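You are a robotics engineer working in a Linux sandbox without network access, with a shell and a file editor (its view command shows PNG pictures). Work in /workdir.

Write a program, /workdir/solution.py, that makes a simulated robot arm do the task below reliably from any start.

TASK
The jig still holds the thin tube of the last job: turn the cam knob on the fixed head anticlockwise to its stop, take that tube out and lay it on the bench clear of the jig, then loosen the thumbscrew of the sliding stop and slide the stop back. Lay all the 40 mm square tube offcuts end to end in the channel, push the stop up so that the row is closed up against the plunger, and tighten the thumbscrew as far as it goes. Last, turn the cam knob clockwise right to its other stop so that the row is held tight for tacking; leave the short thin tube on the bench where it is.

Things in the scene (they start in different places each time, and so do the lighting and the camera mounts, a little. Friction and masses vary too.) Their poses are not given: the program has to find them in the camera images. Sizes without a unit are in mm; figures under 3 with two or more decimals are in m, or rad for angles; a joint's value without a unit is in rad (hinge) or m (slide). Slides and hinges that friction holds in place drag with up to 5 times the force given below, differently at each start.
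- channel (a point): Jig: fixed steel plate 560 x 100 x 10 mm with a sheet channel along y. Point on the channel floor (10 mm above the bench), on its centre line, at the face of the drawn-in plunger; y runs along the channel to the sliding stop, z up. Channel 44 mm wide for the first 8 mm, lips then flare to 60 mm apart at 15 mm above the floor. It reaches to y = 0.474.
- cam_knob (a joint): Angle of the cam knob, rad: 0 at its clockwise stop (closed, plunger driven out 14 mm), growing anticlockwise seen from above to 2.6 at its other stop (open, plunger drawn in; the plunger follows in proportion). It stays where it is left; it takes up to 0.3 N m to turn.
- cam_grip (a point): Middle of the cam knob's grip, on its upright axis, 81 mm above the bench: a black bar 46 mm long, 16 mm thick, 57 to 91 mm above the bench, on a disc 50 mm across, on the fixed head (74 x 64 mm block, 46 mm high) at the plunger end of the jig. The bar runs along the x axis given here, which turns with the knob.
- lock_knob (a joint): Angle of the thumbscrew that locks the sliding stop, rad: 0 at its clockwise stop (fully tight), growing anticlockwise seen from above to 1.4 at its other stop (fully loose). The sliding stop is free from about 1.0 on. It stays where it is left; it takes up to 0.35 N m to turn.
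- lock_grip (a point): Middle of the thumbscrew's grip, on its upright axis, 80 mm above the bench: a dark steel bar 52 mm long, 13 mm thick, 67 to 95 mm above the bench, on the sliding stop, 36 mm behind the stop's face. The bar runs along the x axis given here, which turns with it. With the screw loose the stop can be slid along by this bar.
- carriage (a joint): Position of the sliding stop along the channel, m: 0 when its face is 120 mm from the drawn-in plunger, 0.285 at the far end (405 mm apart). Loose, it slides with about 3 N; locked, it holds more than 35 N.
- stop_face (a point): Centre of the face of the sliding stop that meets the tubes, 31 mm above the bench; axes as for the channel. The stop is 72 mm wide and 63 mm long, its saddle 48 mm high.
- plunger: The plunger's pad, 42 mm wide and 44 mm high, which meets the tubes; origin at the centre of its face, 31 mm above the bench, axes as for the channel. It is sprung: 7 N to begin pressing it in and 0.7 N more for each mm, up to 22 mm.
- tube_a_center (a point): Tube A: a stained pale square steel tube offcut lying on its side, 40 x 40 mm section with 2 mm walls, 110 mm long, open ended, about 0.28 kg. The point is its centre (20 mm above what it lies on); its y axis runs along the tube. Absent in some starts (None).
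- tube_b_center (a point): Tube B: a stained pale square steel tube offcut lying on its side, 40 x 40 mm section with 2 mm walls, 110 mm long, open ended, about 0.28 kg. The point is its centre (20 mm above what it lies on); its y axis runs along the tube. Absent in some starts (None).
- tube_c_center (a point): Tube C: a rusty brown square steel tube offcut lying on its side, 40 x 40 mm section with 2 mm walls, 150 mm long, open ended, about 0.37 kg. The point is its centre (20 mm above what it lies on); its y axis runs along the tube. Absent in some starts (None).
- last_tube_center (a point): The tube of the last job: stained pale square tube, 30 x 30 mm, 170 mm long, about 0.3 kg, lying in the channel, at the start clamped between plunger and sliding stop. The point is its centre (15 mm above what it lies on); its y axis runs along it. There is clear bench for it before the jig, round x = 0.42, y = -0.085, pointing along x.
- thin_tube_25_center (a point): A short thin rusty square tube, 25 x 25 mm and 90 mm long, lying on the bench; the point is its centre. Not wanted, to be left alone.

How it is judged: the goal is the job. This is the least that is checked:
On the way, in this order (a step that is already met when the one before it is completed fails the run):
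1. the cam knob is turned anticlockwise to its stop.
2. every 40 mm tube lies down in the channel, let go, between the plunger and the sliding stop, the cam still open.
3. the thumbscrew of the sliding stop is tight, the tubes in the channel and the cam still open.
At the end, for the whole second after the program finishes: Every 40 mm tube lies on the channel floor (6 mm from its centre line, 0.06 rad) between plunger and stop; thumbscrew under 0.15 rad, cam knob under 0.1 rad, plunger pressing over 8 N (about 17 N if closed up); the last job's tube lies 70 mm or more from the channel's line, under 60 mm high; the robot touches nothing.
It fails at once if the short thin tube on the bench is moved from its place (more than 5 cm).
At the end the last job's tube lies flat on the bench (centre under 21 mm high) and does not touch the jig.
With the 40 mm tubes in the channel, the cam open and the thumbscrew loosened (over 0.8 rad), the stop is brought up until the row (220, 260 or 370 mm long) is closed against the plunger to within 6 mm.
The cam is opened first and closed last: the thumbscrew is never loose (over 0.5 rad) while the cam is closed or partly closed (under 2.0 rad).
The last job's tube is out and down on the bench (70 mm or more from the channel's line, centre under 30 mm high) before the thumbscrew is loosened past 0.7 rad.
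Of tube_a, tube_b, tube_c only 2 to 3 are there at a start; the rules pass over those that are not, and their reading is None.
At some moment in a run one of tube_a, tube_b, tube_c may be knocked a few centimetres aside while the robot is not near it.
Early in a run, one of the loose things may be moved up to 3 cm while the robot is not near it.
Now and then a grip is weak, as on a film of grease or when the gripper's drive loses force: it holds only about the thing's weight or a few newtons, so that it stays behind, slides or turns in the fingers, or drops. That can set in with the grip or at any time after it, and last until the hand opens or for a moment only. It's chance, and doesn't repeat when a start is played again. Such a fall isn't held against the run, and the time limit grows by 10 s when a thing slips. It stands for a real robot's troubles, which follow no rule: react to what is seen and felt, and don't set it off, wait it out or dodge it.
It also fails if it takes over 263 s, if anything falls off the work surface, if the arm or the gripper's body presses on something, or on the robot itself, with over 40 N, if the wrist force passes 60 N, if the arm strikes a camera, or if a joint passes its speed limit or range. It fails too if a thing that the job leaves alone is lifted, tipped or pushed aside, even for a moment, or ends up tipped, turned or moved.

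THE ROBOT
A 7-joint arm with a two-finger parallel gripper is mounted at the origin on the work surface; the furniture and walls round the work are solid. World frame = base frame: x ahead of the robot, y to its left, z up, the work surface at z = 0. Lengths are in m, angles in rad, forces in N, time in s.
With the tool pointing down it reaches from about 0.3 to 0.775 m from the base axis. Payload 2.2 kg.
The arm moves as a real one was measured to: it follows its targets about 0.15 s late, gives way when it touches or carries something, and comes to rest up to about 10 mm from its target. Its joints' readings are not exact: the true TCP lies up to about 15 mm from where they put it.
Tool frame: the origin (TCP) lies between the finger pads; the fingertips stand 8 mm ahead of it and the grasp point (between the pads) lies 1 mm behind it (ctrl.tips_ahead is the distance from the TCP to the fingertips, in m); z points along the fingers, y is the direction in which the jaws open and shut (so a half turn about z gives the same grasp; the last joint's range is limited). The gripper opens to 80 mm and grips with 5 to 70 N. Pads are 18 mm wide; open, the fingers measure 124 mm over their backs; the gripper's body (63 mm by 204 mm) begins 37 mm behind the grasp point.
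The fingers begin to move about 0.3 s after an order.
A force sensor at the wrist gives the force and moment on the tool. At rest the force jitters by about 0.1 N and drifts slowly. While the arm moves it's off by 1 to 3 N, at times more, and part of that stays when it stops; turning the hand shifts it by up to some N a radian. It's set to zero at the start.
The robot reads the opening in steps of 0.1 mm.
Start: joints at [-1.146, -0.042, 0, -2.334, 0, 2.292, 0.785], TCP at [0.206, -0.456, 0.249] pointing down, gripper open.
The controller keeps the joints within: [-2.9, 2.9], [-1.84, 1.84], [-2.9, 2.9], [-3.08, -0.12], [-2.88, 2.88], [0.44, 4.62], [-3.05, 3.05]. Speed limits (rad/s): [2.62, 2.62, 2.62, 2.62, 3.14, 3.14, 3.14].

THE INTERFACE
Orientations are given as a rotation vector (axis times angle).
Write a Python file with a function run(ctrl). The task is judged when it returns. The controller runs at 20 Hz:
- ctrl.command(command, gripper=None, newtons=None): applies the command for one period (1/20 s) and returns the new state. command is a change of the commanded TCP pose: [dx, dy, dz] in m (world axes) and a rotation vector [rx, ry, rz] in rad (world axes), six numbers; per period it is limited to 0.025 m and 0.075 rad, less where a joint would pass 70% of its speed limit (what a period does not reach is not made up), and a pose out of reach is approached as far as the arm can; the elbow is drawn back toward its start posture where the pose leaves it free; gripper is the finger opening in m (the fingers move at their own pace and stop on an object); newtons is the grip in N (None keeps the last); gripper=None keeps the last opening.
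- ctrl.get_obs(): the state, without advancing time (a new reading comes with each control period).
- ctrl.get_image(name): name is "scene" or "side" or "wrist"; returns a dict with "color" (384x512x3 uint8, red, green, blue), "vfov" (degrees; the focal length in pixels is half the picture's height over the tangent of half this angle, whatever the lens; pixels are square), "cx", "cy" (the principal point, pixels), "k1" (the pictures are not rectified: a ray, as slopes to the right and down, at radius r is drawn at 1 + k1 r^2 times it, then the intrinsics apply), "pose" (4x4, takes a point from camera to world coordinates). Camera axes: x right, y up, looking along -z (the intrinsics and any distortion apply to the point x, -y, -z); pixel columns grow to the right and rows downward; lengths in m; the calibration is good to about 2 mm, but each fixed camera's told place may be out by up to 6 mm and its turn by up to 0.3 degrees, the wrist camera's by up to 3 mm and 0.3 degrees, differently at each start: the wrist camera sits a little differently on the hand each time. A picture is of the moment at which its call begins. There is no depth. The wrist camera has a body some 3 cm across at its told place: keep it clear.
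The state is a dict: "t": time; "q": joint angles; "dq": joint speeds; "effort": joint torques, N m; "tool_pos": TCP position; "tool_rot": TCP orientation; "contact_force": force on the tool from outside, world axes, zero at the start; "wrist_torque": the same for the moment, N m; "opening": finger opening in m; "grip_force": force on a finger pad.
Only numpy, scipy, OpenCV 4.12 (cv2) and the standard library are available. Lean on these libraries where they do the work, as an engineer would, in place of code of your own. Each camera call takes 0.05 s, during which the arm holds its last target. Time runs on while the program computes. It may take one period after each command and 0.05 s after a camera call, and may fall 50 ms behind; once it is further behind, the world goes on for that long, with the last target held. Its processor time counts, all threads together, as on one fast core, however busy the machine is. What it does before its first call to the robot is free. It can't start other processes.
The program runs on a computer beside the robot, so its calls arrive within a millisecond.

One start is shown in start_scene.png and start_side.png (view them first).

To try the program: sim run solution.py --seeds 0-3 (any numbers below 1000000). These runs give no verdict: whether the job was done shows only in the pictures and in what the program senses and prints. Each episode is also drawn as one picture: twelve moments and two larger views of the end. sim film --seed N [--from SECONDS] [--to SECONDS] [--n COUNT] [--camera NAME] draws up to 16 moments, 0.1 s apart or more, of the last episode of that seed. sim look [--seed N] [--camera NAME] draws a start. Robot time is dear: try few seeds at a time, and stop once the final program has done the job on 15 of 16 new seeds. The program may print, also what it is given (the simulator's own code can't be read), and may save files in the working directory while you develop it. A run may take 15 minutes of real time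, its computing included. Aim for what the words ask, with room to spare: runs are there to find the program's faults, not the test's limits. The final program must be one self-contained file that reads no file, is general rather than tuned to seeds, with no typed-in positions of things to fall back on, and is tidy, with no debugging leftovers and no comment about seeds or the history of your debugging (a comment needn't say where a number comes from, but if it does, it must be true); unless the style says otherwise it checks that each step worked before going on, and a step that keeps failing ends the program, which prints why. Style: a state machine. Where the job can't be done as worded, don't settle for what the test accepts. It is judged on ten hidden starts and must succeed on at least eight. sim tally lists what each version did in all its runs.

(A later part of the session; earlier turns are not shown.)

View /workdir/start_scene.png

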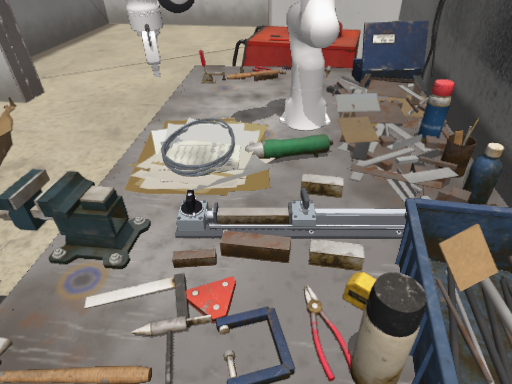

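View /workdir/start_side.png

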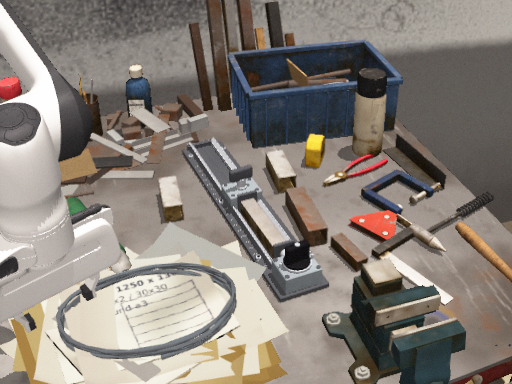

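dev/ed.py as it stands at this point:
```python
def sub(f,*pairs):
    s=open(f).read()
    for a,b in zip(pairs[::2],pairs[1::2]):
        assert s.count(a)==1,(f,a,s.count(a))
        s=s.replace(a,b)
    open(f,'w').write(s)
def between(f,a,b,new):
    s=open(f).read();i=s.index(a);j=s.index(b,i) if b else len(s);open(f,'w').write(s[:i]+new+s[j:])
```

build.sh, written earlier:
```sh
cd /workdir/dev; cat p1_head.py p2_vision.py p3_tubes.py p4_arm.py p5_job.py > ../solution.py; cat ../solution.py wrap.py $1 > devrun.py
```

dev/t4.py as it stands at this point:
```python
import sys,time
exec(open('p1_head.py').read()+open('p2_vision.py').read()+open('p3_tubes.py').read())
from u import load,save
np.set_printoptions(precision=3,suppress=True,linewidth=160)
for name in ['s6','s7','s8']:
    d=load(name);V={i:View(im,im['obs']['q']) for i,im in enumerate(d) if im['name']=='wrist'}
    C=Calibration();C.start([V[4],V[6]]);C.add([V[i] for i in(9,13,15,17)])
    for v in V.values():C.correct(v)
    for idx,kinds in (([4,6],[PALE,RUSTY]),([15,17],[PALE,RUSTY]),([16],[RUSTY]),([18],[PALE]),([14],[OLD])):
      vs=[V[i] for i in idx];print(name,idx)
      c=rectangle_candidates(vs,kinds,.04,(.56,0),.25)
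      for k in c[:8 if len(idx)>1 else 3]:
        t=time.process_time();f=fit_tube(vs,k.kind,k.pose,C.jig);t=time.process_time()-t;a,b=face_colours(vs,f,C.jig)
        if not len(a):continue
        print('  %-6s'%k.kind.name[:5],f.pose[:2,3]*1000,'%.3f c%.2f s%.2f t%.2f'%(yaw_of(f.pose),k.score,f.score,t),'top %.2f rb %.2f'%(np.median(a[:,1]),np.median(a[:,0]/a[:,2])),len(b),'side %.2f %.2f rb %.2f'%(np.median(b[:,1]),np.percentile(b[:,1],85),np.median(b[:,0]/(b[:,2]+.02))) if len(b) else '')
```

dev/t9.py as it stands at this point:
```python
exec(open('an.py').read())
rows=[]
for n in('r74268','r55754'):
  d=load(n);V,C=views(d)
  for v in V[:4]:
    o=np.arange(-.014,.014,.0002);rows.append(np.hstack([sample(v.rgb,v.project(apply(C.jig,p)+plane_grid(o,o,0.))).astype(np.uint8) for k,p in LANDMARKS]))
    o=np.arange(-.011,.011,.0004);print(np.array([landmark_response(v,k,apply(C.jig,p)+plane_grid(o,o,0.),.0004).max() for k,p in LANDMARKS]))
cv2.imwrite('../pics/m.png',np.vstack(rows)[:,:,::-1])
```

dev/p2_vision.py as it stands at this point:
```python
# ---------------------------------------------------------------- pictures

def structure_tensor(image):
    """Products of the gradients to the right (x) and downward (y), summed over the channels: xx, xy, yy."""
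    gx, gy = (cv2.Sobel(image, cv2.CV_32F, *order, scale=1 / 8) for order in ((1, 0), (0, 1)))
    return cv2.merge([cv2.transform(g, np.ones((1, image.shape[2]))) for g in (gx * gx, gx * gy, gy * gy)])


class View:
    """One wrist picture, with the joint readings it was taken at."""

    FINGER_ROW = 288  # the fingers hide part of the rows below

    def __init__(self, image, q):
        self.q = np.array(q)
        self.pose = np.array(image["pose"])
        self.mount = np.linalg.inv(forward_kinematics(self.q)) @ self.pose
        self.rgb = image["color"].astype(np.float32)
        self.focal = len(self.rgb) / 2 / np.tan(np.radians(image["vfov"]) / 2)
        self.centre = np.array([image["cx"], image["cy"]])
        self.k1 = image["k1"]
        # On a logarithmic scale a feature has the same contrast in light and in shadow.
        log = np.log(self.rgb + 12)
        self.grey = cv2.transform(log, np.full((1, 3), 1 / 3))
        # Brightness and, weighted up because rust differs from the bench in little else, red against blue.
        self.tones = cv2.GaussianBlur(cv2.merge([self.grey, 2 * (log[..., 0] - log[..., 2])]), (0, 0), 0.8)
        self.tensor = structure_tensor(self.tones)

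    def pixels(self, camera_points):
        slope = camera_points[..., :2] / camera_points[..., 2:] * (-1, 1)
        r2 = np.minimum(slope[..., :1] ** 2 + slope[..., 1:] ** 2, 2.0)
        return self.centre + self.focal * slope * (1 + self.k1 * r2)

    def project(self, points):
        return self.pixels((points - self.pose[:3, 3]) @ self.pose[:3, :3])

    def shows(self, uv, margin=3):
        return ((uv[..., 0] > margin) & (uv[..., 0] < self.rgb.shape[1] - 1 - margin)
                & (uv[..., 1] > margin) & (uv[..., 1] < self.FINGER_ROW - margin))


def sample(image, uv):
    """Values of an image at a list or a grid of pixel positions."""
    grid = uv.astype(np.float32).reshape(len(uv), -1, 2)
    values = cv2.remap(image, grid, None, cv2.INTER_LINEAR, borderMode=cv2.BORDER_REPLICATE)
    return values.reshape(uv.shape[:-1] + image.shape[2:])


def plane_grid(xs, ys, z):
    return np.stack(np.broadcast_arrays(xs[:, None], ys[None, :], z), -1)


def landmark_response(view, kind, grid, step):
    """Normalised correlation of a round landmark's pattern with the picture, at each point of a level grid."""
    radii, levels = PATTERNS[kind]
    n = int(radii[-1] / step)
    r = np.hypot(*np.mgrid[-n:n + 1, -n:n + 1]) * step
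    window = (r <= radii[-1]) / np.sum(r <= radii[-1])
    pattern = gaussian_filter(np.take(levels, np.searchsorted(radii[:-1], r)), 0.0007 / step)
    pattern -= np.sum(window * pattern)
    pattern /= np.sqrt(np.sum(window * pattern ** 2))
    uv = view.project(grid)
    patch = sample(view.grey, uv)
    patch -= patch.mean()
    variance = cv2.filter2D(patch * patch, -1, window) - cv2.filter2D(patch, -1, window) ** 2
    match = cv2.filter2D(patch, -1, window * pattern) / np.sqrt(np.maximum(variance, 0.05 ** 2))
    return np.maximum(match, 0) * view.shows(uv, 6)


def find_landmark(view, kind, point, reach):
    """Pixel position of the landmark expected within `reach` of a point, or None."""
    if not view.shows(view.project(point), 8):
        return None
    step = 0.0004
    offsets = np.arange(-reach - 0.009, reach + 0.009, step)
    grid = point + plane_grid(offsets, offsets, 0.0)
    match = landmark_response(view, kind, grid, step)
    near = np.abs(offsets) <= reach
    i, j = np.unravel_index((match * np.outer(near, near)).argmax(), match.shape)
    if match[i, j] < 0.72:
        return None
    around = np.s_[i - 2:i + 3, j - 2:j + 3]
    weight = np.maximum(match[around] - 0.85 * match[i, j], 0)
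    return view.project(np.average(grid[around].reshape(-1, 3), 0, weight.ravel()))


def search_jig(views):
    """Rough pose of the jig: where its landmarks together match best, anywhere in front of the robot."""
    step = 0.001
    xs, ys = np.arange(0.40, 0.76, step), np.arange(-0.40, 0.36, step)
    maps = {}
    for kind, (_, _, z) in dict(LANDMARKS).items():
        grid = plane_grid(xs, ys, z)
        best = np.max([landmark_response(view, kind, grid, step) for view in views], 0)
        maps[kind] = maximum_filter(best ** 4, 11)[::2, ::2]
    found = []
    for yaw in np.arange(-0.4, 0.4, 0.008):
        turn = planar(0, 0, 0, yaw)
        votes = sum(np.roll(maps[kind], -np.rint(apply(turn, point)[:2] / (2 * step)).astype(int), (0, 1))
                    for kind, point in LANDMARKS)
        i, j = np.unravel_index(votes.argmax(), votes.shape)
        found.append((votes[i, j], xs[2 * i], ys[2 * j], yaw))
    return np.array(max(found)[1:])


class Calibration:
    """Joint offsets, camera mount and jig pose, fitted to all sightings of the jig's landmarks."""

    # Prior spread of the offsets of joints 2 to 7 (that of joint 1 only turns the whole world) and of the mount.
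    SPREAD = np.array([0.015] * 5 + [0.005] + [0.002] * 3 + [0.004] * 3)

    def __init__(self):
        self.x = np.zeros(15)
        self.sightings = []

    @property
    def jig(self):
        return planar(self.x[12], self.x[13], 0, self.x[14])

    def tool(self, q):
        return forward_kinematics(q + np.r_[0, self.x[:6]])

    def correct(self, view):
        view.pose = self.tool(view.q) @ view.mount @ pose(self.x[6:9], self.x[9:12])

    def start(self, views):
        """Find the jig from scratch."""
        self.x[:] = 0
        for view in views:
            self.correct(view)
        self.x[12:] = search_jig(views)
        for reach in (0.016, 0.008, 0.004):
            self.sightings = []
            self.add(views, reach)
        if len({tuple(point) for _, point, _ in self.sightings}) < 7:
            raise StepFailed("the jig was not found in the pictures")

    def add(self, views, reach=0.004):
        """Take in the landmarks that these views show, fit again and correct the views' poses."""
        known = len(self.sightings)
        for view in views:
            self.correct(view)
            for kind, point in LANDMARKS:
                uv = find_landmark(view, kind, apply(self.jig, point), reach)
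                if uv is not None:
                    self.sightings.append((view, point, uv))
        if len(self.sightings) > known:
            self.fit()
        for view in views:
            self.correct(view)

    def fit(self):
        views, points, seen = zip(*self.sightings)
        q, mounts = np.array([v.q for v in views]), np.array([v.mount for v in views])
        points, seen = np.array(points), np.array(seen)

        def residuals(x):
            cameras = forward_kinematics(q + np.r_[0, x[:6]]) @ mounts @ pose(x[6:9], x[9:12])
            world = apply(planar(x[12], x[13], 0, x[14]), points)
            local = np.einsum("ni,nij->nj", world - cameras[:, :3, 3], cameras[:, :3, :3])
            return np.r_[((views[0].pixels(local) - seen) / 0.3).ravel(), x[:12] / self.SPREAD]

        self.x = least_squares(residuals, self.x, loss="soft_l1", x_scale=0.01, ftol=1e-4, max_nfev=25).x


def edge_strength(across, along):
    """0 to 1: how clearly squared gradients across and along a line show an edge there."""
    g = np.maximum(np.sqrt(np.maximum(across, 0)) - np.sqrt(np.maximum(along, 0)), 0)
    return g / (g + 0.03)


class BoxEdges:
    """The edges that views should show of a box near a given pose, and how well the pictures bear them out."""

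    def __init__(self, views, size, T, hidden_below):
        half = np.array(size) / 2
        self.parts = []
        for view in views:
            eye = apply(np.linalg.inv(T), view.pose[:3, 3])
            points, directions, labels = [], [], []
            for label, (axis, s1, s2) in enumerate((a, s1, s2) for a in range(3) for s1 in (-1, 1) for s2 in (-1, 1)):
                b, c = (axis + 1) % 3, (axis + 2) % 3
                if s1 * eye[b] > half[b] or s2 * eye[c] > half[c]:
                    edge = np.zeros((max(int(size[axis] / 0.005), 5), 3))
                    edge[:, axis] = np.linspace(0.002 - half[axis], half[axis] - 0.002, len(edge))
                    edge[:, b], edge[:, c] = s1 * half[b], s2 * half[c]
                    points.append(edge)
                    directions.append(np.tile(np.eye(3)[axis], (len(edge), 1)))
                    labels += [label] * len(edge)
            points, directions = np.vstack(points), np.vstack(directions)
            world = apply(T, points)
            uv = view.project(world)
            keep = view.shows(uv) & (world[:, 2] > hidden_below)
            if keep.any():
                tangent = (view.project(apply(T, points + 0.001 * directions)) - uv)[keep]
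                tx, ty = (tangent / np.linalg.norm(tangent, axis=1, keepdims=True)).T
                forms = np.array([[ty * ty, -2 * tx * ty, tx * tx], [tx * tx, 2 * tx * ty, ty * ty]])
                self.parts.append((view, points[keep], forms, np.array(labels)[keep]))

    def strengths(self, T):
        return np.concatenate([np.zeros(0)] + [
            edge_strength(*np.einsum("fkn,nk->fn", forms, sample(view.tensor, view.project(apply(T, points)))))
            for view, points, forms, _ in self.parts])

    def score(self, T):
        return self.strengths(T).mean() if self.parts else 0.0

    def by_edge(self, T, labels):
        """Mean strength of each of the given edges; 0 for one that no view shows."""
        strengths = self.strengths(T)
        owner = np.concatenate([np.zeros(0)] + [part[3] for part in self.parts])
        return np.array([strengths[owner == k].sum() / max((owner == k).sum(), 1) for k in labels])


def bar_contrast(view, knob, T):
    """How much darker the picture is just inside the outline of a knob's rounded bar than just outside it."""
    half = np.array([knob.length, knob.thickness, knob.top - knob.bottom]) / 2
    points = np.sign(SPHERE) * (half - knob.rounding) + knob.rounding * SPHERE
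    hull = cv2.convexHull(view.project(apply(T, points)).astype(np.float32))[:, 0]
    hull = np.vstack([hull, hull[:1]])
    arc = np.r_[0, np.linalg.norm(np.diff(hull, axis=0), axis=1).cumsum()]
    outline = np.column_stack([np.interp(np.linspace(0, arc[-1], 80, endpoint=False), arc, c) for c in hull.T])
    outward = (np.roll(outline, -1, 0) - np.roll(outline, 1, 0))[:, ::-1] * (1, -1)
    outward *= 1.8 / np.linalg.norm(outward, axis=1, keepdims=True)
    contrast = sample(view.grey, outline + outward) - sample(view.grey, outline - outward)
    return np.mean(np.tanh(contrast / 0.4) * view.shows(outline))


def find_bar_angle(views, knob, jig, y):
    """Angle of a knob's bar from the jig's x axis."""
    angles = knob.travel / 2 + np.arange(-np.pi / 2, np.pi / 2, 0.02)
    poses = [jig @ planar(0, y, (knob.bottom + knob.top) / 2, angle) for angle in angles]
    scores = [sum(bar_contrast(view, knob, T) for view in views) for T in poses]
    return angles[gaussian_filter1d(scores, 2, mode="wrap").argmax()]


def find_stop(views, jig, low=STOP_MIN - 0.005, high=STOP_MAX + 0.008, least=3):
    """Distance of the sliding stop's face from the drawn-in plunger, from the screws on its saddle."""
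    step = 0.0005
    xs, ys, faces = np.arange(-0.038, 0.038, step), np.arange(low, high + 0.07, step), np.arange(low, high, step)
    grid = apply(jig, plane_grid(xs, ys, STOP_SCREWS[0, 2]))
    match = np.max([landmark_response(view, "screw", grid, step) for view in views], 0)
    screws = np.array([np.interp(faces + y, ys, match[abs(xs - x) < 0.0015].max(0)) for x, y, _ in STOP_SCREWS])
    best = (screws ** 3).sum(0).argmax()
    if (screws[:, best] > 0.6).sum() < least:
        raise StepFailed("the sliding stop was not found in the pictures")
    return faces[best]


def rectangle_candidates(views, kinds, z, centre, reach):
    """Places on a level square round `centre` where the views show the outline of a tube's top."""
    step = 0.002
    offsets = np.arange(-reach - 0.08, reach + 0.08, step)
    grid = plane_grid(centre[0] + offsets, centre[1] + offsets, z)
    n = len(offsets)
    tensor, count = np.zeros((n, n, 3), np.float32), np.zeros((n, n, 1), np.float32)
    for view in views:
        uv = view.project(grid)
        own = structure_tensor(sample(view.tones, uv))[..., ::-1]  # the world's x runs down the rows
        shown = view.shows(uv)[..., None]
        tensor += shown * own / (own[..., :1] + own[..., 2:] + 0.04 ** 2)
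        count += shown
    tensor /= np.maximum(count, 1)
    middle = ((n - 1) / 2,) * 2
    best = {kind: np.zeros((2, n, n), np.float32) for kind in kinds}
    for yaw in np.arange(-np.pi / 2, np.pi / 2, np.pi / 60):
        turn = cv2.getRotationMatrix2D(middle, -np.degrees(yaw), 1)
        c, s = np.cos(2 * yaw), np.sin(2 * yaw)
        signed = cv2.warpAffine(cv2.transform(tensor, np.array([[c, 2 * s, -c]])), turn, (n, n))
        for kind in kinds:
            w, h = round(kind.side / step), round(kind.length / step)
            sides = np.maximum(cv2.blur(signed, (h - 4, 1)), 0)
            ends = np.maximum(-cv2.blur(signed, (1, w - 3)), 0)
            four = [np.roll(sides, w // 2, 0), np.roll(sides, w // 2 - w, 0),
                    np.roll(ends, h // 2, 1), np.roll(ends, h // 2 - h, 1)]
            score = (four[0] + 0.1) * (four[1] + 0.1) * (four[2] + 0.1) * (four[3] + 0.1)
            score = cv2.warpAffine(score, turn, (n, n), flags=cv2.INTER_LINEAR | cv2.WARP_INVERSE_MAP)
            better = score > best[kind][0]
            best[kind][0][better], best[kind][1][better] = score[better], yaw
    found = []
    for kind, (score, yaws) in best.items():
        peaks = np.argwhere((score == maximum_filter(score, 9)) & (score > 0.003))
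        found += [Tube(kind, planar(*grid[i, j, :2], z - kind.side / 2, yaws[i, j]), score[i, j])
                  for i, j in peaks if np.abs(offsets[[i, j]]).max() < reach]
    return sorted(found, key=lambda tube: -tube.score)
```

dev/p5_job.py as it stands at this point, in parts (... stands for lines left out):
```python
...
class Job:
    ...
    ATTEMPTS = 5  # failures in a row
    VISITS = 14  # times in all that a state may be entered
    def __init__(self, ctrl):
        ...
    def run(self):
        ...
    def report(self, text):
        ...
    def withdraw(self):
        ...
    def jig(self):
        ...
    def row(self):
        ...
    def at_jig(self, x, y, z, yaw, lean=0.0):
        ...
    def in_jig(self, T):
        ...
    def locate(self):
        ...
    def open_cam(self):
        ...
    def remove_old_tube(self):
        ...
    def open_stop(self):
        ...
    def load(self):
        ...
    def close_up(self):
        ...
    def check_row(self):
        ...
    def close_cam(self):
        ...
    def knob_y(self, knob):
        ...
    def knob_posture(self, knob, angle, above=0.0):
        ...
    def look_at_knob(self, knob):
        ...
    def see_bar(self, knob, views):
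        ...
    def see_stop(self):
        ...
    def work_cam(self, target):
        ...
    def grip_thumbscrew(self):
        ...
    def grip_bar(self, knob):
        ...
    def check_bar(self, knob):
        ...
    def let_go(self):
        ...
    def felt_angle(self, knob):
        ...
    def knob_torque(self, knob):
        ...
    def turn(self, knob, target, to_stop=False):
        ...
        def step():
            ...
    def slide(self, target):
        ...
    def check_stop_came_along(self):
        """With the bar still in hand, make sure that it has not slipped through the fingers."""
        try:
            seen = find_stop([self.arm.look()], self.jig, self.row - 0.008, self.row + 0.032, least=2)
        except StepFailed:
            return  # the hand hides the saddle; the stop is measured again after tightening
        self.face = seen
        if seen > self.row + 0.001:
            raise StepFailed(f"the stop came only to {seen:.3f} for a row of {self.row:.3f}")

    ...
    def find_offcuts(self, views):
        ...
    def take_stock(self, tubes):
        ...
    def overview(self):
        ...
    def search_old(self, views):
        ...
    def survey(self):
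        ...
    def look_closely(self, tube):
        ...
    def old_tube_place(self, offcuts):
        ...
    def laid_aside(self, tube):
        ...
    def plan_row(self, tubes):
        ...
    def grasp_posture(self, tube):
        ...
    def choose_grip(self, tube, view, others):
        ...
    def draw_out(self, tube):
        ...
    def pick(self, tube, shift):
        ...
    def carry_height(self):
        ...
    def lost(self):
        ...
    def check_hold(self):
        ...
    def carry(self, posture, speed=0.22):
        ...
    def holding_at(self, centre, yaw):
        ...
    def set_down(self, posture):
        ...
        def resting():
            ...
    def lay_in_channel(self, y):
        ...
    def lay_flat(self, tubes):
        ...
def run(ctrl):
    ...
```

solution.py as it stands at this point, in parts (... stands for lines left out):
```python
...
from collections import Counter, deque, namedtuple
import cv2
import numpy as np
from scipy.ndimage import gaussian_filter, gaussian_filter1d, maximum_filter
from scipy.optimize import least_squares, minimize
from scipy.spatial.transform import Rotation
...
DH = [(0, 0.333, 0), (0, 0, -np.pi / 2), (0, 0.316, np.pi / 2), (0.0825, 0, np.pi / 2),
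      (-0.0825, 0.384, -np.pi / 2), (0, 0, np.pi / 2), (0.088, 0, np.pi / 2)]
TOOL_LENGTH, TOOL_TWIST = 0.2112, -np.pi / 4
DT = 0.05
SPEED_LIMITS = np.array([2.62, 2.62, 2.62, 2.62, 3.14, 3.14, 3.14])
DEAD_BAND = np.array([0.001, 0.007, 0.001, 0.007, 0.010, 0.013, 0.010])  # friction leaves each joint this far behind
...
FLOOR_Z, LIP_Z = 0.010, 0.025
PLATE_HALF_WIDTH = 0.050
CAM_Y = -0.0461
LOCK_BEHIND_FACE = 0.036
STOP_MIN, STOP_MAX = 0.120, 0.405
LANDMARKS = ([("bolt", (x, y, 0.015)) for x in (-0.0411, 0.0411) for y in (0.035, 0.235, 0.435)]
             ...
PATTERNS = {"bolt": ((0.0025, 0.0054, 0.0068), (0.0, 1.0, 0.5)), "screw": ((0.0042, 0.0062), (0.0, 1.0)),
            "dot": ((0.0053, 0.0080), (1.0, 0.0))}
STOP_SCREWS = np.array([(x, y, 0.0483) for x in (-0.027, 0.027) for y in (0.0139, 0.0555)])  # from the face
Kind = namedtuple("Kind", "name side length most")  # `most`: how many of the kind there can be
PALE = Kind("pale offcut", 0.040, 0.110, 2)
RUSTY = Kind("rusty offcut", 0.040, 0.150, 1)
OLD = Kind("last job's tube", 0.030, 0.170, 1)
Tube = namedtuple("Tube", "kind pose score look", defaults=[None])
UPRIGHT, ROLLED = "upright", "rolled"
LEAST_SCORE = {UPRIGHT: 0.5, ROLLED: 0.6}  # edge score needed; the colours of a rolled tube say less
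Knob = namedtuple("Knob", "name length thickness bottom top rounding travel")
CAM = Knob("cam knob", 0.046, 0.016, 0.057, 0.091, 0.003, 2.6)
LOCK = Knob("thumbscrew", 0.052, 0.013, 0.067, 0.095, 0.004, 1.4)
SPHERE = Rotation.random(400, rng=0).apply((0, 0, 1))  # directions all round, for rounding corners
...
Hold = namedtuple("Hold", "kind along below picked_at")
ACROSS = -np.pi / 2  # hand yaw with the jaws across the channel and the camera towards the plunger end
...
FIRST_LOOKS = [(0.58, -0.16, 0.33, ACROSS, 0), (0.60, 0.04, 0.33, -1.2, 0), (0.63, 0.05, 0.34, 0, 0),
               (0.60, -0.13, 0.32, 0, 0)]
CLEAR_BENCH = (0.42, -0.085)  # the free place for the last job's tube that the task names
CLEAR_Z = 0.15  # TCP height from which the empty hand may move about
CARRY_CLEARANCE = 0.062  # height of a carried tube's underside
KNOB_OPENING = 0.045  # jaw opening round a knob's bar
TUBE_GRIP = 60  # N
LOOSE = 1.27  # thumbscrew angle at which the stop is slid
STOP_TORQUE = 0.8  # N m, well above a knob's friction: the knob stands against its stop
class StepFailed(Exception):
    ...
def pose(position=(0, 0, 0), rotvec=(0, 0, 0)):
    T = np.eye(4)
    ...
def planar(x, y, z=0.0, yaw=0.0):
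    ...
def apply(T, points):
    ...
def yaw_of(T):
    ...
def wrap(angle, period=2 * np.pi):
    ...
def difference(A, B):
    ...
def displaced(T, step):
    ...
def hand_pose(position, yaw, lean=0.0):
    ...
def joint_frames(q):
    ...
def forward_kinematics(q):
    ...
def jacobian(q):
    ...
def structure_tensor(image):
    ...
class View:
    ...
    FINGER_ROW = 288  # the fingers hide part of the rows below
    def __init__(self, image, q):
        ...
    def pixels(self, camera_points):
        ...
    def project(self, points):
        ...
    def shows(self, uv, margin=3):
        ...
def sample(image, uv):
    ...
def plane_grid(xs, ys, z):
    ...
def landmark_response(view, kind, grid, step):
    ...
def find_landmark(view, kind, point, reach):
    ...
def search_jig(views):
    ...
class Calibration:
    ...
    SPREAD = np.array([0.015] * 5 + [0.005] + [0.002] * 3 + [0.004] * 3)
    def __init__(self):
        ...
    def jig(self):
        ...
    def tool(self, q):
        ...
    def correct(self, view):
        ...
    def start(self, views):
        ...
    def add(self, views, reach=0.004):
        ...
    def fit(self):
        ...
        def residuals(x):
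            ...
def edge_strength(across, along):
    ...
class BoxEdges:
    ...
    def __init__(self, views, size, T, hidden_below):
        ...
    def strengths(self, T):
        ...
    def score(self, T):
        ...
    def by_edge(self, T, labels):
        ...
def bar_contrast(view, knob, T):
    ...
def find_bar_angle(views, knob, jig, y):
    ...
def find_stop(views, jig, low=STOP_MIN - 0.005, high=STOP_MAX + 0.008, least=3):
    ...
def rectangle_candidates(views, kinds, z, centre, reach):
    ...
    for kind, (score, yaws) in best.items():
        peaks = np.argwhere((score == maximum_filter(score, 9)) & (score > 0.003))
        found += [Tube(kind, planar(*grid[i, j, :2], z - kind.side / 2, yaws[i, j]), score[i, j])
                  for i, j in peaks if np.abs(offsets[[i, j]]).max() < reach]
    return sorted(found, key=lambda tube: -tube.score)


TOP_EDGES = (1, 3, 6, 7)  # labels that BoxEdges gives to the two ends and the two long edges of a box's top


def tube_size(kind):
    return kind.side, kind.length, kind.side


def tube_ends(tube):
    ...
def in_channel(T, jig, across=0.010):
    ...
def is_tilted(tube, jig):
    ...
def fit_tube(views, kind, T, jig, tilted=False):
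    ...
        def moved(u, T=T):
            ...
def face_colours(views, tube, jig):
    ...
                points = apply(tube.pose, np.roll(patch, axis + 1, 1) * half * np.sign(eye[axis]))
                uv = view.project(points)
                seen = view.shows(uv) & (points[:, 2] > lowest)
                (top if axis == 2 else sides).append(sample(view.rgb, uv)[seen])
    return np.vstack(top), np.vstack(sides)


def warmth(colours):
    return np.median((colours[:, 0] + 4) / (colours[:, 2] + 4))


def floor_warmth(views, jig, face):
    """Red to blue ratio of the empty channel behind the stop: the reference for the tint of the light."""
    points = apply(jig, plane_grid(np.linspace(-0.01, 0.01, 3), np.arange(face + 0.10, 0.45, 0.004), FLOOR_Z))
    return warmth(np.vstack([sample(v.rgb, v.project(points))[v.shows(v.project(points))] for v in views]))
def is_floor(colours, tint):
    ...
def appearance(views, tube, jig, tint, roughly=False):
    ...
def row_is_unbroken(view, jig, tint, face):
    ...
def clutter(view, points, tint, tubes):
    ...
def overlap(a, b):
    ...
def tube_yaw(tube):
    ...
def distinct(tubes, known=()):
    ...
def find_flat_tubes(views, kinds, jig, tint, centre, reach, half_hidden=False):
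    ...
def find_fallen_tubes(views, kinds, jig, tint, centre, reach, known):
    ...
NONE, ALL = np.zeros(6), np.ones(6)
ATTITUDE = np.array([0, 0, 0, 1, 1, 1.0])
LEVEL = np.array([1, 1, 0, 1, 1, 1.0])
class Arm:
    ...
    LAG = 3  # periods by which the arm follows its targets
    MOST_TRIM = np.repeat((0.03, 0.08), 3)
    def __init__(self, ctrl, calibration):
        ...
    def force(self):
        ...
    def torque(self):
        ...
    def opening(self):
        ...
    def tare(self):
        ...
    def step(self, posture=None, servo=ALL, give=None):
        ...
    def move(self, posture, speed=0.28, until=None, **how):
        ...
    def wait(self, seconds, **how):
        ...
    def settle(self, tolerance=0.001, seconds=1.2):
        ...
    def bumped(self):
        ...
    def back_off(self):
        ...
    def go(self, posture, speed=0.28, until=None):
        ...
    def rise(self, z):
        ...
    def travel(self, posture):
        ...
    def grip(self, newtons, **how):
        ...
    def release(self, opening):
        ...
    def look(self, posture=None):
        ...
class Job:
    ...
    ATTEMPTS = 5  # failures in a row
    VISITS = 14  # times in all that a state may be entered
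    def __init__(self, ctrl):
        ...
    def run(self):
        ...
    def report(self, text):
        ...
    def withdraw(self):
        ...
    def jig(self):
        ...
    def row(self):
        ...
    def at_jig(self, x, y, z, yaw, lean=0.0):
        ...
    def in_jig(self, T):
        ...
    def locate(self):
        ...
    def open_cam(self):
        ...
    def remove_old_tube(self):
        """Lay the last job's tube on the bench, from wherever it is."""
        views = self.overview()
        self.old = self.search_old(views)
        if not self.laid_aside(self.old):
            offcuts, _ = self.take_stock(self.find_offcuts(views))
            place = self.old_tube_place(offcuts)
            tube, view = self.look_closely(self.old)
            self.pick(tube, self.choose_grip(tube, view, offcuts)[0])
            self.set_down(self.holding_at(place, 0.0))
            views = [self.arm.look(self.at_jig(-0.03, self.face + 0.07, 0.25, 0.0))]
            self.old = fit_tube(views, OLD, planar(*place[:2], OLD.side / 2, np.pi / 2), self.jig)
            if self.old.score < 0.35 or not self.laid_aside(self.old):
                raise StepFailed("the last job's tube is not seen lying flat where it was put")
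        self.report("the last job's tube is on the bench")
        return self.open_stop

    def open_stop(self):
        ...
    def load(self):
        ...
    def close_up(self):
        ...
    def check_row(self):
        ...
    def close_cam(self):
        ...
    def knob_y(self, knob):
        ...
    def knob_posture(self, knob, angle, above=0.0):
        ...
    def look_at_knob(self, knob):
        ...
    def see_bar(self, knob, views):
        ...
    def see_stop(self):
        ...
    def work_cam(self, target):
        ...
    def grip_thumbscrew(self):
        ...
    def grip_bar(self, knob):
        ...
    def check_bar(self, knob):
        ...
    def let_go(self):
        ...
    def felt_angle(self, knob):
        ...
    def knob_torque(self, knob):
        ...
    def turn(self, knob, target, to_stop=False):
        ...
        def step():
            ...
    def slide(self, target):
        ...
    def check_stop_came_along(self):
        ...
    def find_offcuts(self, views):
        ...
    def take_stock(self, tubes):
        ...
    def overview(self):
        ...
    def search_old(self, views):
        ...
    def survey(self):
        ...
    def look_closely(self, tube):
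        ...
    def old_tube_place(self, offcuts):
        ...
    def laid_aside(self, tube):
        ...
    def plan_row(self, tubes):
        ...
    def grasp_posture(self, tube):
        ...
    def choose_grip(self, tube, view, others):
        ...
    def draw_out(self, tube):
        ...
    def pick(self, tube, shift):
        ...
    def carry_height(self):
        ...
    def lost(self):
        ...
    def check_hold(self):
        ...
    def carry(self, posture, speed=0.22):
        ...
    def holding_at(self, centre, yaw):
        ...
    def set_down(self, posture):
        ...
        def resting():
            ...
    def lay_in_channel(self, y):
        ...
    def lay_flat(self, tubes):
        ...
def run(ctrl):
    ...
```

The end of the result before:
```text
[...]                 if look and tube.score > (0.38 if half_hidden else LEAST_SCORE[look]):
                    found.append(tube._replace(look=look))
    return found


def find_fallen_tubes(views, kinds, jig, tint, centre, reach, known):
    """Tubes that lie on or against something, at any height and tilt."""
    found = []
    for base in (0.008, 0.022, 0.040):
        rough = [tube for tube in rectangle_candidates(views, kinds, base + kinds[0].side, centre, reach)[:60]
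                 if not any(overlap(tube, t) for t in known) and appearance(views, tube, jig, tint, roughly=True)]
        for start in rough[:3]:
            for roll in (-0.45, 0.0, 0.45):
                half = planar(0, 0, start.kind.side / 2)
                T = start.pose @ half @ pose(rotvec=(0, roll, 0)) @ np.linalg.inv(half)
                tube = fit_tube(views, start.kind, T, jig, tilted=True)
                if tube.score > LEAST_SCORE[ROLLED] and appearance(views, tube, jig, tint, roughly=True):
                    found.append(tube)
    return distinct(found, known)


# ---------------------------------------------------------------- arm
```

```bash
cd /workdir/dev; cat > t13.py <<'E'
exec(open('an.py').read());import glob,os
P=[];F=[]
for f in sorted(glob.glob('data/r*.pkl')):
    n=os.path.basename(f)[:-4]
    if n in('r68774','r74268'):continue
    d=load(n);V,C=views(d);J=C.jig;tint=d['tint'];p=[];fl=[]
    for v in V[:8]:
        if v.pose[2,3]<.35:continue
        for ys,out in((np.arange(.03,.17,.035),p),(np.arange(.29,.42,.035),fl)):
            for y in ys:
                g=apply(J,plane_grid(np.linspace(-.006,.006,4),y+np.arange(0,.035,.003),.04 if out is p else .01)).reshape(-1,3);uv=v.project(g)
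                if v.shows(uv).all() and y+.035<.175 or v.shows(uv).all() and y>.2: c=sample(v.rgb,uv);out.append((warmth(c)/tint,np.median(c[:,1])))
    p=np.array(p);fl=np.array(fl);q=p[p[:,1]<190]
    print(n,'tint %.2f'%tint,'pale dim min %.3f'%(q[:,0].min() if len(q) else 9),'bright min %.3f'%p[:,0].min(),'G min %.0f'%p[:,1].min(),'| floor max %.3f G %.0f..%.0f'%(fl[:,0].max(),fl[:,1].min(),fl[:,1].max()))
E
python3 t13.py
```

```text
r32700 tint 0.88 pale dim min 1.179 bright min 1.157 G min 129 | floor max 1.007 G 73..144
r40584 tint 0.98 pale dim min 1.174 bright min 1.101 G min 108 | floor max 1.004 G 101..141
r48079 tint 0.97 pale dim min 1.137 bright min 1.070 G min 144 | floor max 1.006 G 113..161
r53325 tint 0.92 pale dim min 9.000 bright min 1.127 G min 193 | floor max 1.003 G 102..134
r54990 tint 0.90 pale dim min 1.198 bright min 1.153 G min 137 | floor max 1.014 G 73..155
r55317 tint 0.93 pale dim min 1.155 bright min 1.110 G min 101 | floor max 1.014 G 54..145
r55754 tint 0.91 pale dim min 1.145 bright min 1.120 G min 124 | floor max 1.009 G 87..148
r55889 tint 0.95 pale dim min 1.124 bright min 1.114 G min 188 | floor max 1.003 G 112..134
r60803 tint 0.91 pale dim min 9.000 bright min 1.149 G min 208 | floor max 1.011 G 106..135
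r62866 tint 0.92 pale dim min 1.189 bright min 1.151 G min 129 | floor max 1.011 G 66..152
r68821 tint 0.93 pale dim min 1.158 bright min 1.103 G min 118 | floor max 1.005 G 100..135
r69769 tint 0.95 pale dim min 1.153 bright min 1.101 G min 118 | floor max 1.005 G 71..143
r73055 tint 0.90 pale dim min 9.000 bright min 1.130 G min 203 | floor max 1.010 G 51..128
r73627 tint 0.96 pale dim min 9.000 bright min 1.143 G min 201 | floor max 1.005 G 89..118
r74809 tint 0.88 pale dim min 1.198 bright min 1.166 G min 119 | floor max 1.012 G 61..145
r82071 tint 0.91 pale dim min 1.162 bright min 1.134 G min 106 | floor max 1.004 G 55..137
r82645 tint 0.91 pale dim min 1.186 bright min 1.134 G min 88 | floor max 1.012 G 52..147
r84856 tint 0.89 pale dim min 9.000 bright min 1.140 G min 201 | floor max 1.012 G 68..131
r90513 tint 0.90 pale dim min 1.189 bright min 1.146 G min 119 | floor max 1.012 G 62..138
```

```bash
cd /workdir/dev; python3 - <<'E'
from ed import *
sub('p3_tubes.py','TOP_EDGES = (1','# ---------------------------------------------------------------- tubes\n\nTOP_EDGES = (1','def warmth(colours):\n','def warmth(colours):\n    """Typical ratio of red to blue."""\n')
E
sh build.sh; cd ..; sim run solution.py --seeds 200-203 | tee dev/f1.txt | grep -v -e 'turned to' -e 'printed' -e 'is on the bench' -e 'is back'
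```

```text
seed 200: ran (126.01 s, 3.71 s of it while the program computed)
  peaks (forces smoothed over 0.04 s; joint_speed as a share of its limit): {'wrist_N': 18.34, 'joint_speed': 0.64}
       9.2 s  jig at [ 0.601 -0.208], turned 0.056; offcuts: ['pale offcut', 'pale offcut']
      22.3 s  cam knob seen at 2.61 rad
      40.7 s  last job's tube set down, touching -0.7 mm from the expected height
      53.1 s  stop slid to 0.2696 with 8 N
      72.2 s  pale offcut set down, touching -0.2 mm from the expected height
      87.7 s  pale offcut set down, touching +0.5 mm from the expected height
      92.0 s  all offcuts lie in the channel
     102.8 s  stop slid to 0.2185 with 17 N
     109.2 s  stop locked at 0.2175 for a row of 0.220; thumbscrew seen at 0.01 rad
     124.7 s  cam knob seen at 0.01 rad
     124.7 s  done
seed 201: ran (141.18 s, 4.33 s of it while the program computed)
  peaks (forces smoothed over 0.04 s; joint_speed as a share of its limit): {'wrist_N': 20.34, 'joint_speed': 0.6}
       9.2 s  jig at [ 0.626 -0.211], turned 0.130; offcuts: ['rusty offcut', 'pale offcut', 'pale offcut']
      21.3 s  cam knob seen at 2.61 rad
      39.6 s  last job's tube set down, touching -0.8 mm from the expected height
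      53.5 s  stop slid to 0.4008 with 10 N
      72.0 s  pale offcut set down, touching -0.1 mm from the expected height
      87.1 s  pale offcut set down, touching -0.3 mm from the expected height
     102.7 s  rusty offcut set down, touching +0.6 mm from the expected height
     107.0 s  all offcuts lie in the channel
     117.4 s  stop slid to 0.3683 with 19 N
     123.8 s  stop locked at 0.3670 for a row of 0.370; thumbscrew seen at 0.01 rad
     139.8 s  cam knob seen at 0.01 rad
     139.8 s  done
seed 202: ran (125.64 s, 5.84 s of it while the program computed)
  peaks (forces smoothed over 0.04 s; joint_speed as a share of its limit): {'wrist_N': 11.99, 'joint_speed': 0.6}
       9.2 s  jig at [ 0.608 -0.219], turned 0.142; offcuts: ['rusty offcut', 'pale offcut', 'pale offcut']
      22.1 s  cam knob seen at 2.61 rad
      40.5 s  last job's tube set down, touching -0.7 mm from the expected height
      54.3 s  stop slid to 0.4011 with 9 N
      73.0 s  pale offcut set down, touching -0.1 mm from the expected height
      88.5 s  rusty offcut set down, touching -0.3 mm from the expected height
      95.8 s  load: the pale offcut is no longer where it was seen
     102.7 s  load: the pale offcut is no longer where it was seen
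     109.6 s  load: the pale offcut is no longer where it was seen
     116.5 s  load: the pale offcut is no longer where it was seen
     123.4 s  load: the pale offcut is no longer where it was seen
     124.3 s  giving up: the step load keeps failing
seed 203: ran (87.26 s, 2.51 s of it while the program computed)
  peaks (forces smoothed over 0.04 s; joint_speed as a share of its limit): {'wrist_N': 13.89, 'joint_speed': 0.61}
       9.2 s  jig at [ 0.608 -0.222], turned 0.073; offcuts: ['rusty offcut', 'pale offcut', 'pale offcut']
      21.3 s  cam knob seen at 2.61 rad
      39.7 s  last job's tube set down, touching -0.6 mm from the expected height
      53.6 s  stop slid to 0.4006 with 10 N
      60.1 s  open_stop: the sliding stop was not found in the pictures
      66.2 s  open_stop: the sliding stop was not found in the pictures
      72.5 s  open_stop: the sliding stop was not found in the pictures
      78.8 s  open_stop: the sliding stop was not found in the pictures
      85.0 s  open_stop: the sliding stop was not found in the pictures
      86.0 s  giving up: the step open_stop keeps failing
seed 200 drawn, picture: /workdir/pics/film_37_200.png
seed 201 drawn, picture: /workdir/pics/film_37_201.png
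seed 202 drawn, picture: /workdir/pics/film_37_202.png
seed 203 drawn, picture: /workdir/pics/film_37_203.png
4 run
```

```bash
cd /workdir/dev; printf '\nJob.ATTEMPTS=1\n' > inj3.py; sh build.sh inj3.py; cd ..; sim run dev/devrun.py --seeds 202-203 | grep -e saved -e giving -e load: -e stop:
```

```text
      95.9 s  load: the pale offcut is no longer where it was seen
      96.8 s  giving up: the step load keeps failing
    saved r74221
      60.2 s  open_stop: the sliding stop was not found in the pictures
      61.1 s  giving up: the step open_stop keeps failing
    saved r38053
```

```bash
cd /workdir/dev; cat > t14.py <<'E'
exec(open('t7.py').read().split("if __name")[0])
d=load('r74221');V,C=views(d);J=C.jig;tint=d['tint'];sheet(d,[-3,-2,-1],3,1.25,'m')
T=distinct(find_flat_tubes(V[-3:-1],[PALE,RUSTY],J,tint,apply(J,(0,.24,0)),.23))
for t in T:
    print(desc(V[-3:-1],t))
    if not in_channel(t.pose,J):
        f=fit_tube(V[-1:],t.kind,t.pose,J);print(desc(V[-1:],f),BoxEdges(V[-1:],tube_size(PALE),f.pose,-1).by_edge(f.pose,TOP_EDGES))
d=load('r38053');V,C=views(d);J=C.jig;sheet(d,[-3,-2,-1],3,1.25,'m2')
for v in V[-4:]:
    f=find_stop([v],J,least=0);o=np.arange(-.008,.008,.0005)
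    print(f,np.array([landmark_response(v,'screw',apply(J,p+(0,f,0))+plane_grid(o,o,0.),.0005)[13:20,13:20].max() for p in STOP_SCREWS]))
cv2.imwrite('../pics/m.png',np.vstack([cv2.imread('../pics/m.png'),cv2.imread('../pics/m2.png')]))
E
python3 t14.py
```

View /workdir/pics/m.png

```text
rusty [ -1. 202.  30.] 0.16 s0.84 upright top 1.44 n12 side 1.89 0.31
pale  [-1. 64. 30.] 0.16 s0.76 upright top 1.14 n0 side 0.00 0.00
pale  [-142.  379.   20.] 0.33 s0.51 upright top 1.19 n58 side 2.10 0.54
pale  [-141.  379.   20.] 0.30 s0.44 None top 1.15 n36 side 2.17 0.55 [0.891 0.201 0.752 0.407]
0.18100000000000005 [0.981 0.889 0.98  0.891]
0.40150000000000025 [0.958 0.891 0.516 0.477]
0.40100000000000025 [0.972 0.754 0.453 0.412]
0.40100000000000025 [0.969 0.481 0.51  0.485]
```

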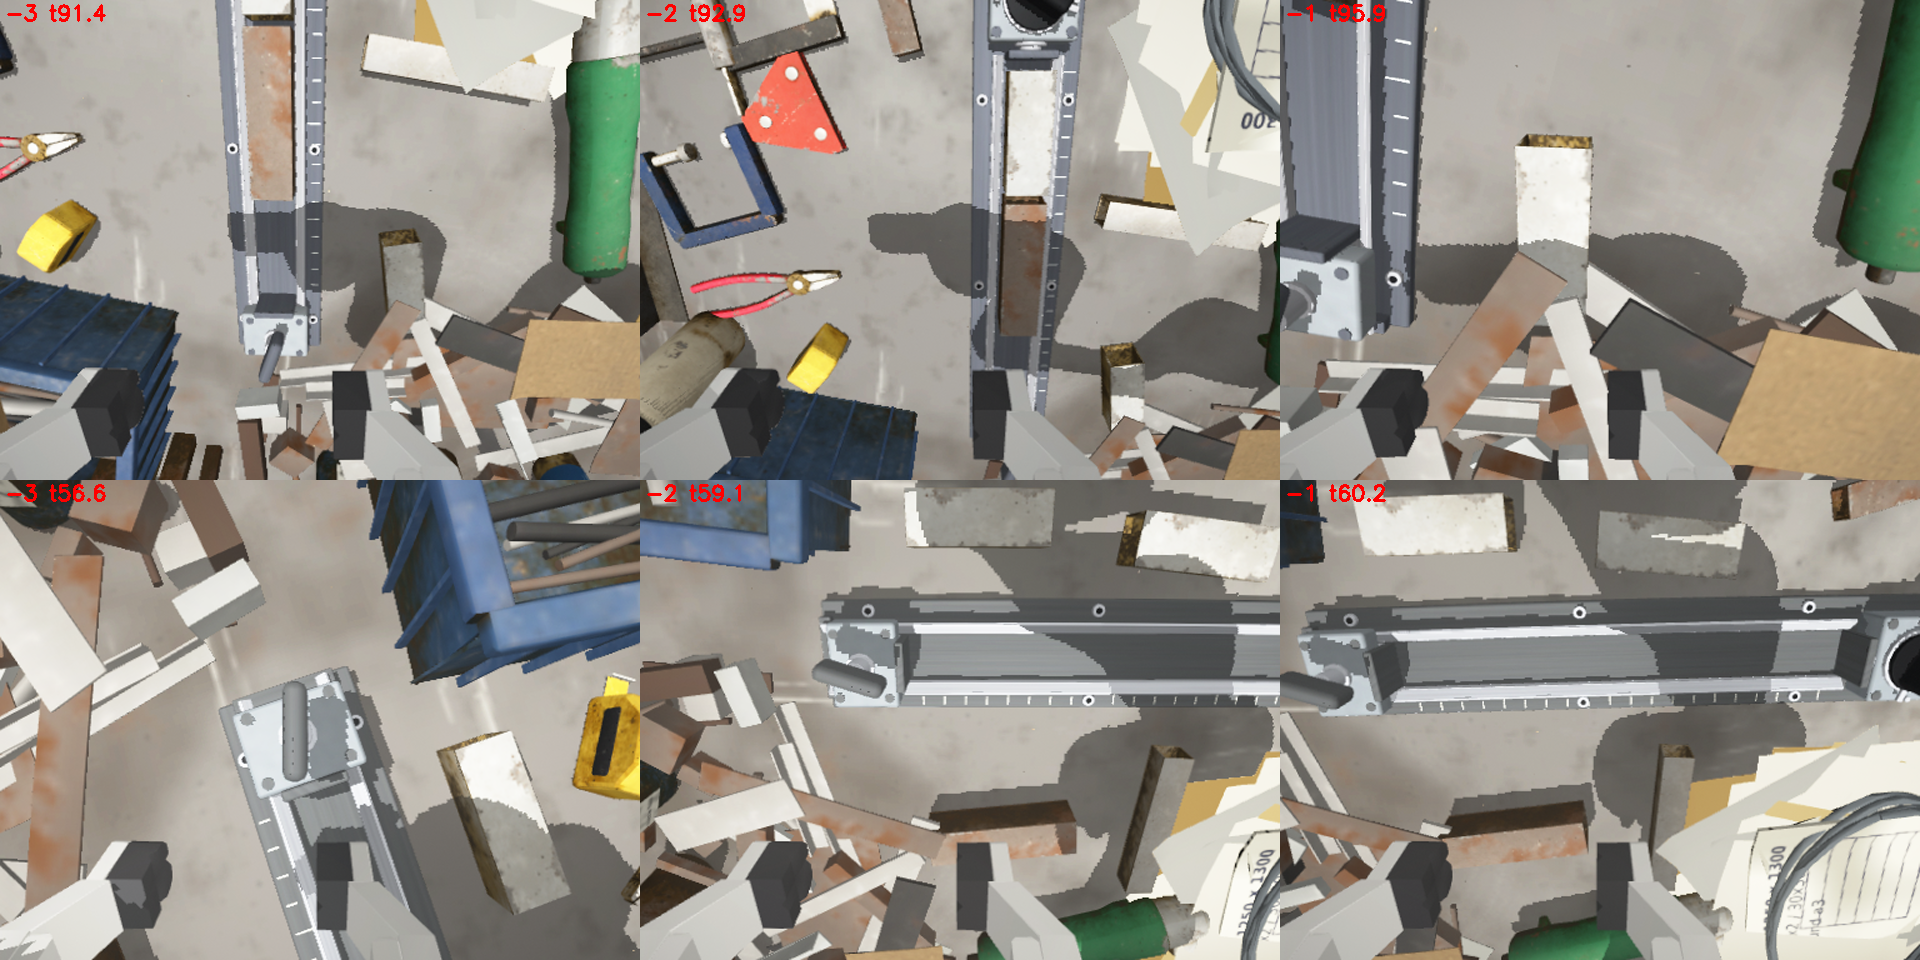

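```bash
cd /workdir/dev; python3 - <<'E'
from ed import *
between('p2_vision.py','def find_bar_angle','def rectangle_candidates','''def bar_scores(views, knob, jig, y, angles):
    """Contrast of a knob's bar at each of these angles, in the view that shows it best."""
    poses = [jig @ planar(0, y, (knob.bottom + knob.top) / 2, angle) for angle in angles]
    return np.array([max(bar_contrast(view, knob, T) for view in views) for T in poses])


def find_bar_angle(views, knob, jig, y):
    """Angle of a knob's bar from the jig's x axis."""
    angles = knob.travel / 2 + np.arange(-np.pi / 2, np.pi / 2, 0.02)
    return angles[gaussian_filter1d(bar_scores(views, knob, jig, y, angles), 2, mode="wrap").argmax()]


def find_stop(views, jig):
    """Distance of the sliding stop's face from the drawn-in plunger, from its saddle's screws and its dark bar."""
    step = 0.0005
    faces = np.arange(STOP_MIN - 0.005, STOP_MAX + 0.008, step)
    xs, ys = np.arange(-0.038, 0.038, step), np.arange(faces[0], faces[-1] + 0.07, step)
    grid = apply(jig, plane_grid(xs, ys, STOP_SCREWS[0, 2]))
    match = np.max([landmark_response(view, "screw", grid, step) for view in views], 0)
    screws = sum(np.interp(faces + y, ys, match[abs(xs - x) < 0.0015].max(0)) ** 3 for x, y, _ in STOP_SCREWS)
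    peaks = np.flatnonzero(screws == maximum_filter(screws, 21))
    angles = np.linspace(0, LOCK.travel, 15)
    evidence, face = max((screws[k] + 3 * bar_scores(views, LOCK, jig, faces[k] + LOCK_BEHIND_FACE, angles).max(),
                          faces[k]) for k in peaks[np.argsort(-screws[peaks])[:4]])
    if evidence < 2.4:
        raise StepFailed("the sliding stop was not found in the pictures")
    return face


''')
sub('p5_job.py','find_stop([self.arm.look()], self.jig, self.row - 0.008, self.row + 0.032, least=2)','find_stop([self.arm.look()], self.jig)')
E
sh build.sh; cat > t15.py <<'E'
exec(open('t7.py').read().split("if __name")[0]);import glob,os,inspect
src=open('p2_vision.py').read();src=src[src.index('def find_stop'):src.index('def rectangle_c')].replace('evidence, face = max((','return sorted((').replace('[:4]])','[:4]])[::-1]');exec(src)
LEAST_SCORE[UPRIGHT]=.3
for f in sorted(glob.glob('data/r*.pkl')):
    n=os.path.basename(f)[:-4]
    if n in('r68774','r74268'):continue
    d=load(n);V,C=views(d);J=C.jig;tint=d['tint'];s=''
    for vs in [V[:4]]+[[v] for v in V if abs(C.tool(v.q)[2,2])<.92]:
        e=find_stop(vs,J);s+=' %.0f:%.1f/%.1f'%(e[0][1]*1e3,e[0][0],e[1][0])
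    sets=[V[:2],V[2:4]]+[V[i:i+2] for i in range(4,len(V)-1) if abs(C.tool(V[i].q)[2,3]-.33)<.01 and abs(C.tool(V[i+1].q)[2,3]-.33)<.01];w=''
    for vs in sets:
        c=find_flat_tubes(vs,[PALE._replace(most=9),RUSTY],J,tint,apply(J,(0,.24,0)),.23)
        old=Tube(OLD,planar(.415,-.085,.015,np.pi/2),.64)
        w+=' '.join('%s%.2f%s'%(t.kind.name[0],t.score,(np.linalg.inv(J)@t.pose)[:2,3].round(2)) for t in distinct(c+[old]) if t.score<.58 and not in_channel(t.pose,J))
    print(n,s,'\n      weak:',w)
E
python3 t15.py
```

```text
r32700  182:5.8/3.1 
      weak: 
r38053  181:6.1/2.6 181:5.6/2.2 402:3.9/1.2 
      weak: 
r40584  181:6.0/2.9 181:5.4/1.9 313:4.4/1.5 312:4.4/1.4 257:1.4/1.1 257:5.6/1.8 
      weak: 
r48079  191:5.9/2.3 191:5.5/2.1 312:4.5/1.7 311:4.4/1.7 259:2.0/1.5 260:5.6/1.9 
      weak: 
r53325  181:6.1/3.2 181:6.2/2.2 405:5.8/2.1 
      weak: 
r54990  182:6.2/2.9 
      weak: 
r55317  181:6.5/2.9 182:4.3/1.7 403:4.9/1.8 
      weak: p0.35[0.07 0.1 ]p0.34[0.07 0.1 ]p0.35[0.07 0.1 ]p0.32[0.07 0.1 ]
r55754  183:6.0/3.0 183:5.4/2.0 403:5.8/2.0 403:5.7/2.0 367:2.1/1.6 367:5.8/2.0 
      weak: p0.36[0.09 0.07]p0.36[0.09 0.07]p0.31[0.09 0.07]
r55889  187:5.3/2.4 
      weak: 
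r60803  181:6.0/2.9 181:5.9/2.1 192:4.3/1.7 271:5.5/2.1 271:5.3/1.9 261:5.4/2.1 218:2.2/1.8 218:4.9/1.7 218:2.2/1.8 218:6.1/2.1 
      weak: p0.38[0.2 0. ]p0.31[0.15 0.  ]p0.39[0.2 0. ]
r62866  184:5.7/2.7 
      weak: 
r68821  186:6.3/2.6 186:5.7/2.0 403:4.9/1.4 403:4.9/1.4 368:2.4/1.9 368:5.8/2.0 
      weak: p0.41[0.08 0.02]
r69769  182:6.0/2.9 
      weak: 
r73055  189:5.3/2.7 
      weak: r0.57[0.12 0.15]
r73627  181:5.8/2.6 
      weak: 
r74221  184:5.9/2.8 184:4.6/1.8 402:4.7/2.0 
      weak: p0.52[-0.14  0.38]p0.52[-0.14  0.38]p0.51[-0.14  0.38]
r74809  184:6.0/2.7 184:5.8/2.0 402:5.5/1.7 402:5.1/1.9 367:2.0/1.6 367:5.9/1.9 
      weak: p0.33[0.15 0.01]p0.32[0.15 0.02]p0.34[0.16 0.01]
r82071  184:5.4/2.9 
      weak: 
r82645  182:6.2/2.4 182:5.4/2.0 403:3.9/1.1 403:4.8/1.8 368:1.8/1.5 367:3.7/1.1 
      weak: 
r84856  187:5.6/2.9 
      weak: 
r90513  184:4.8/2.8 
      weak:
```

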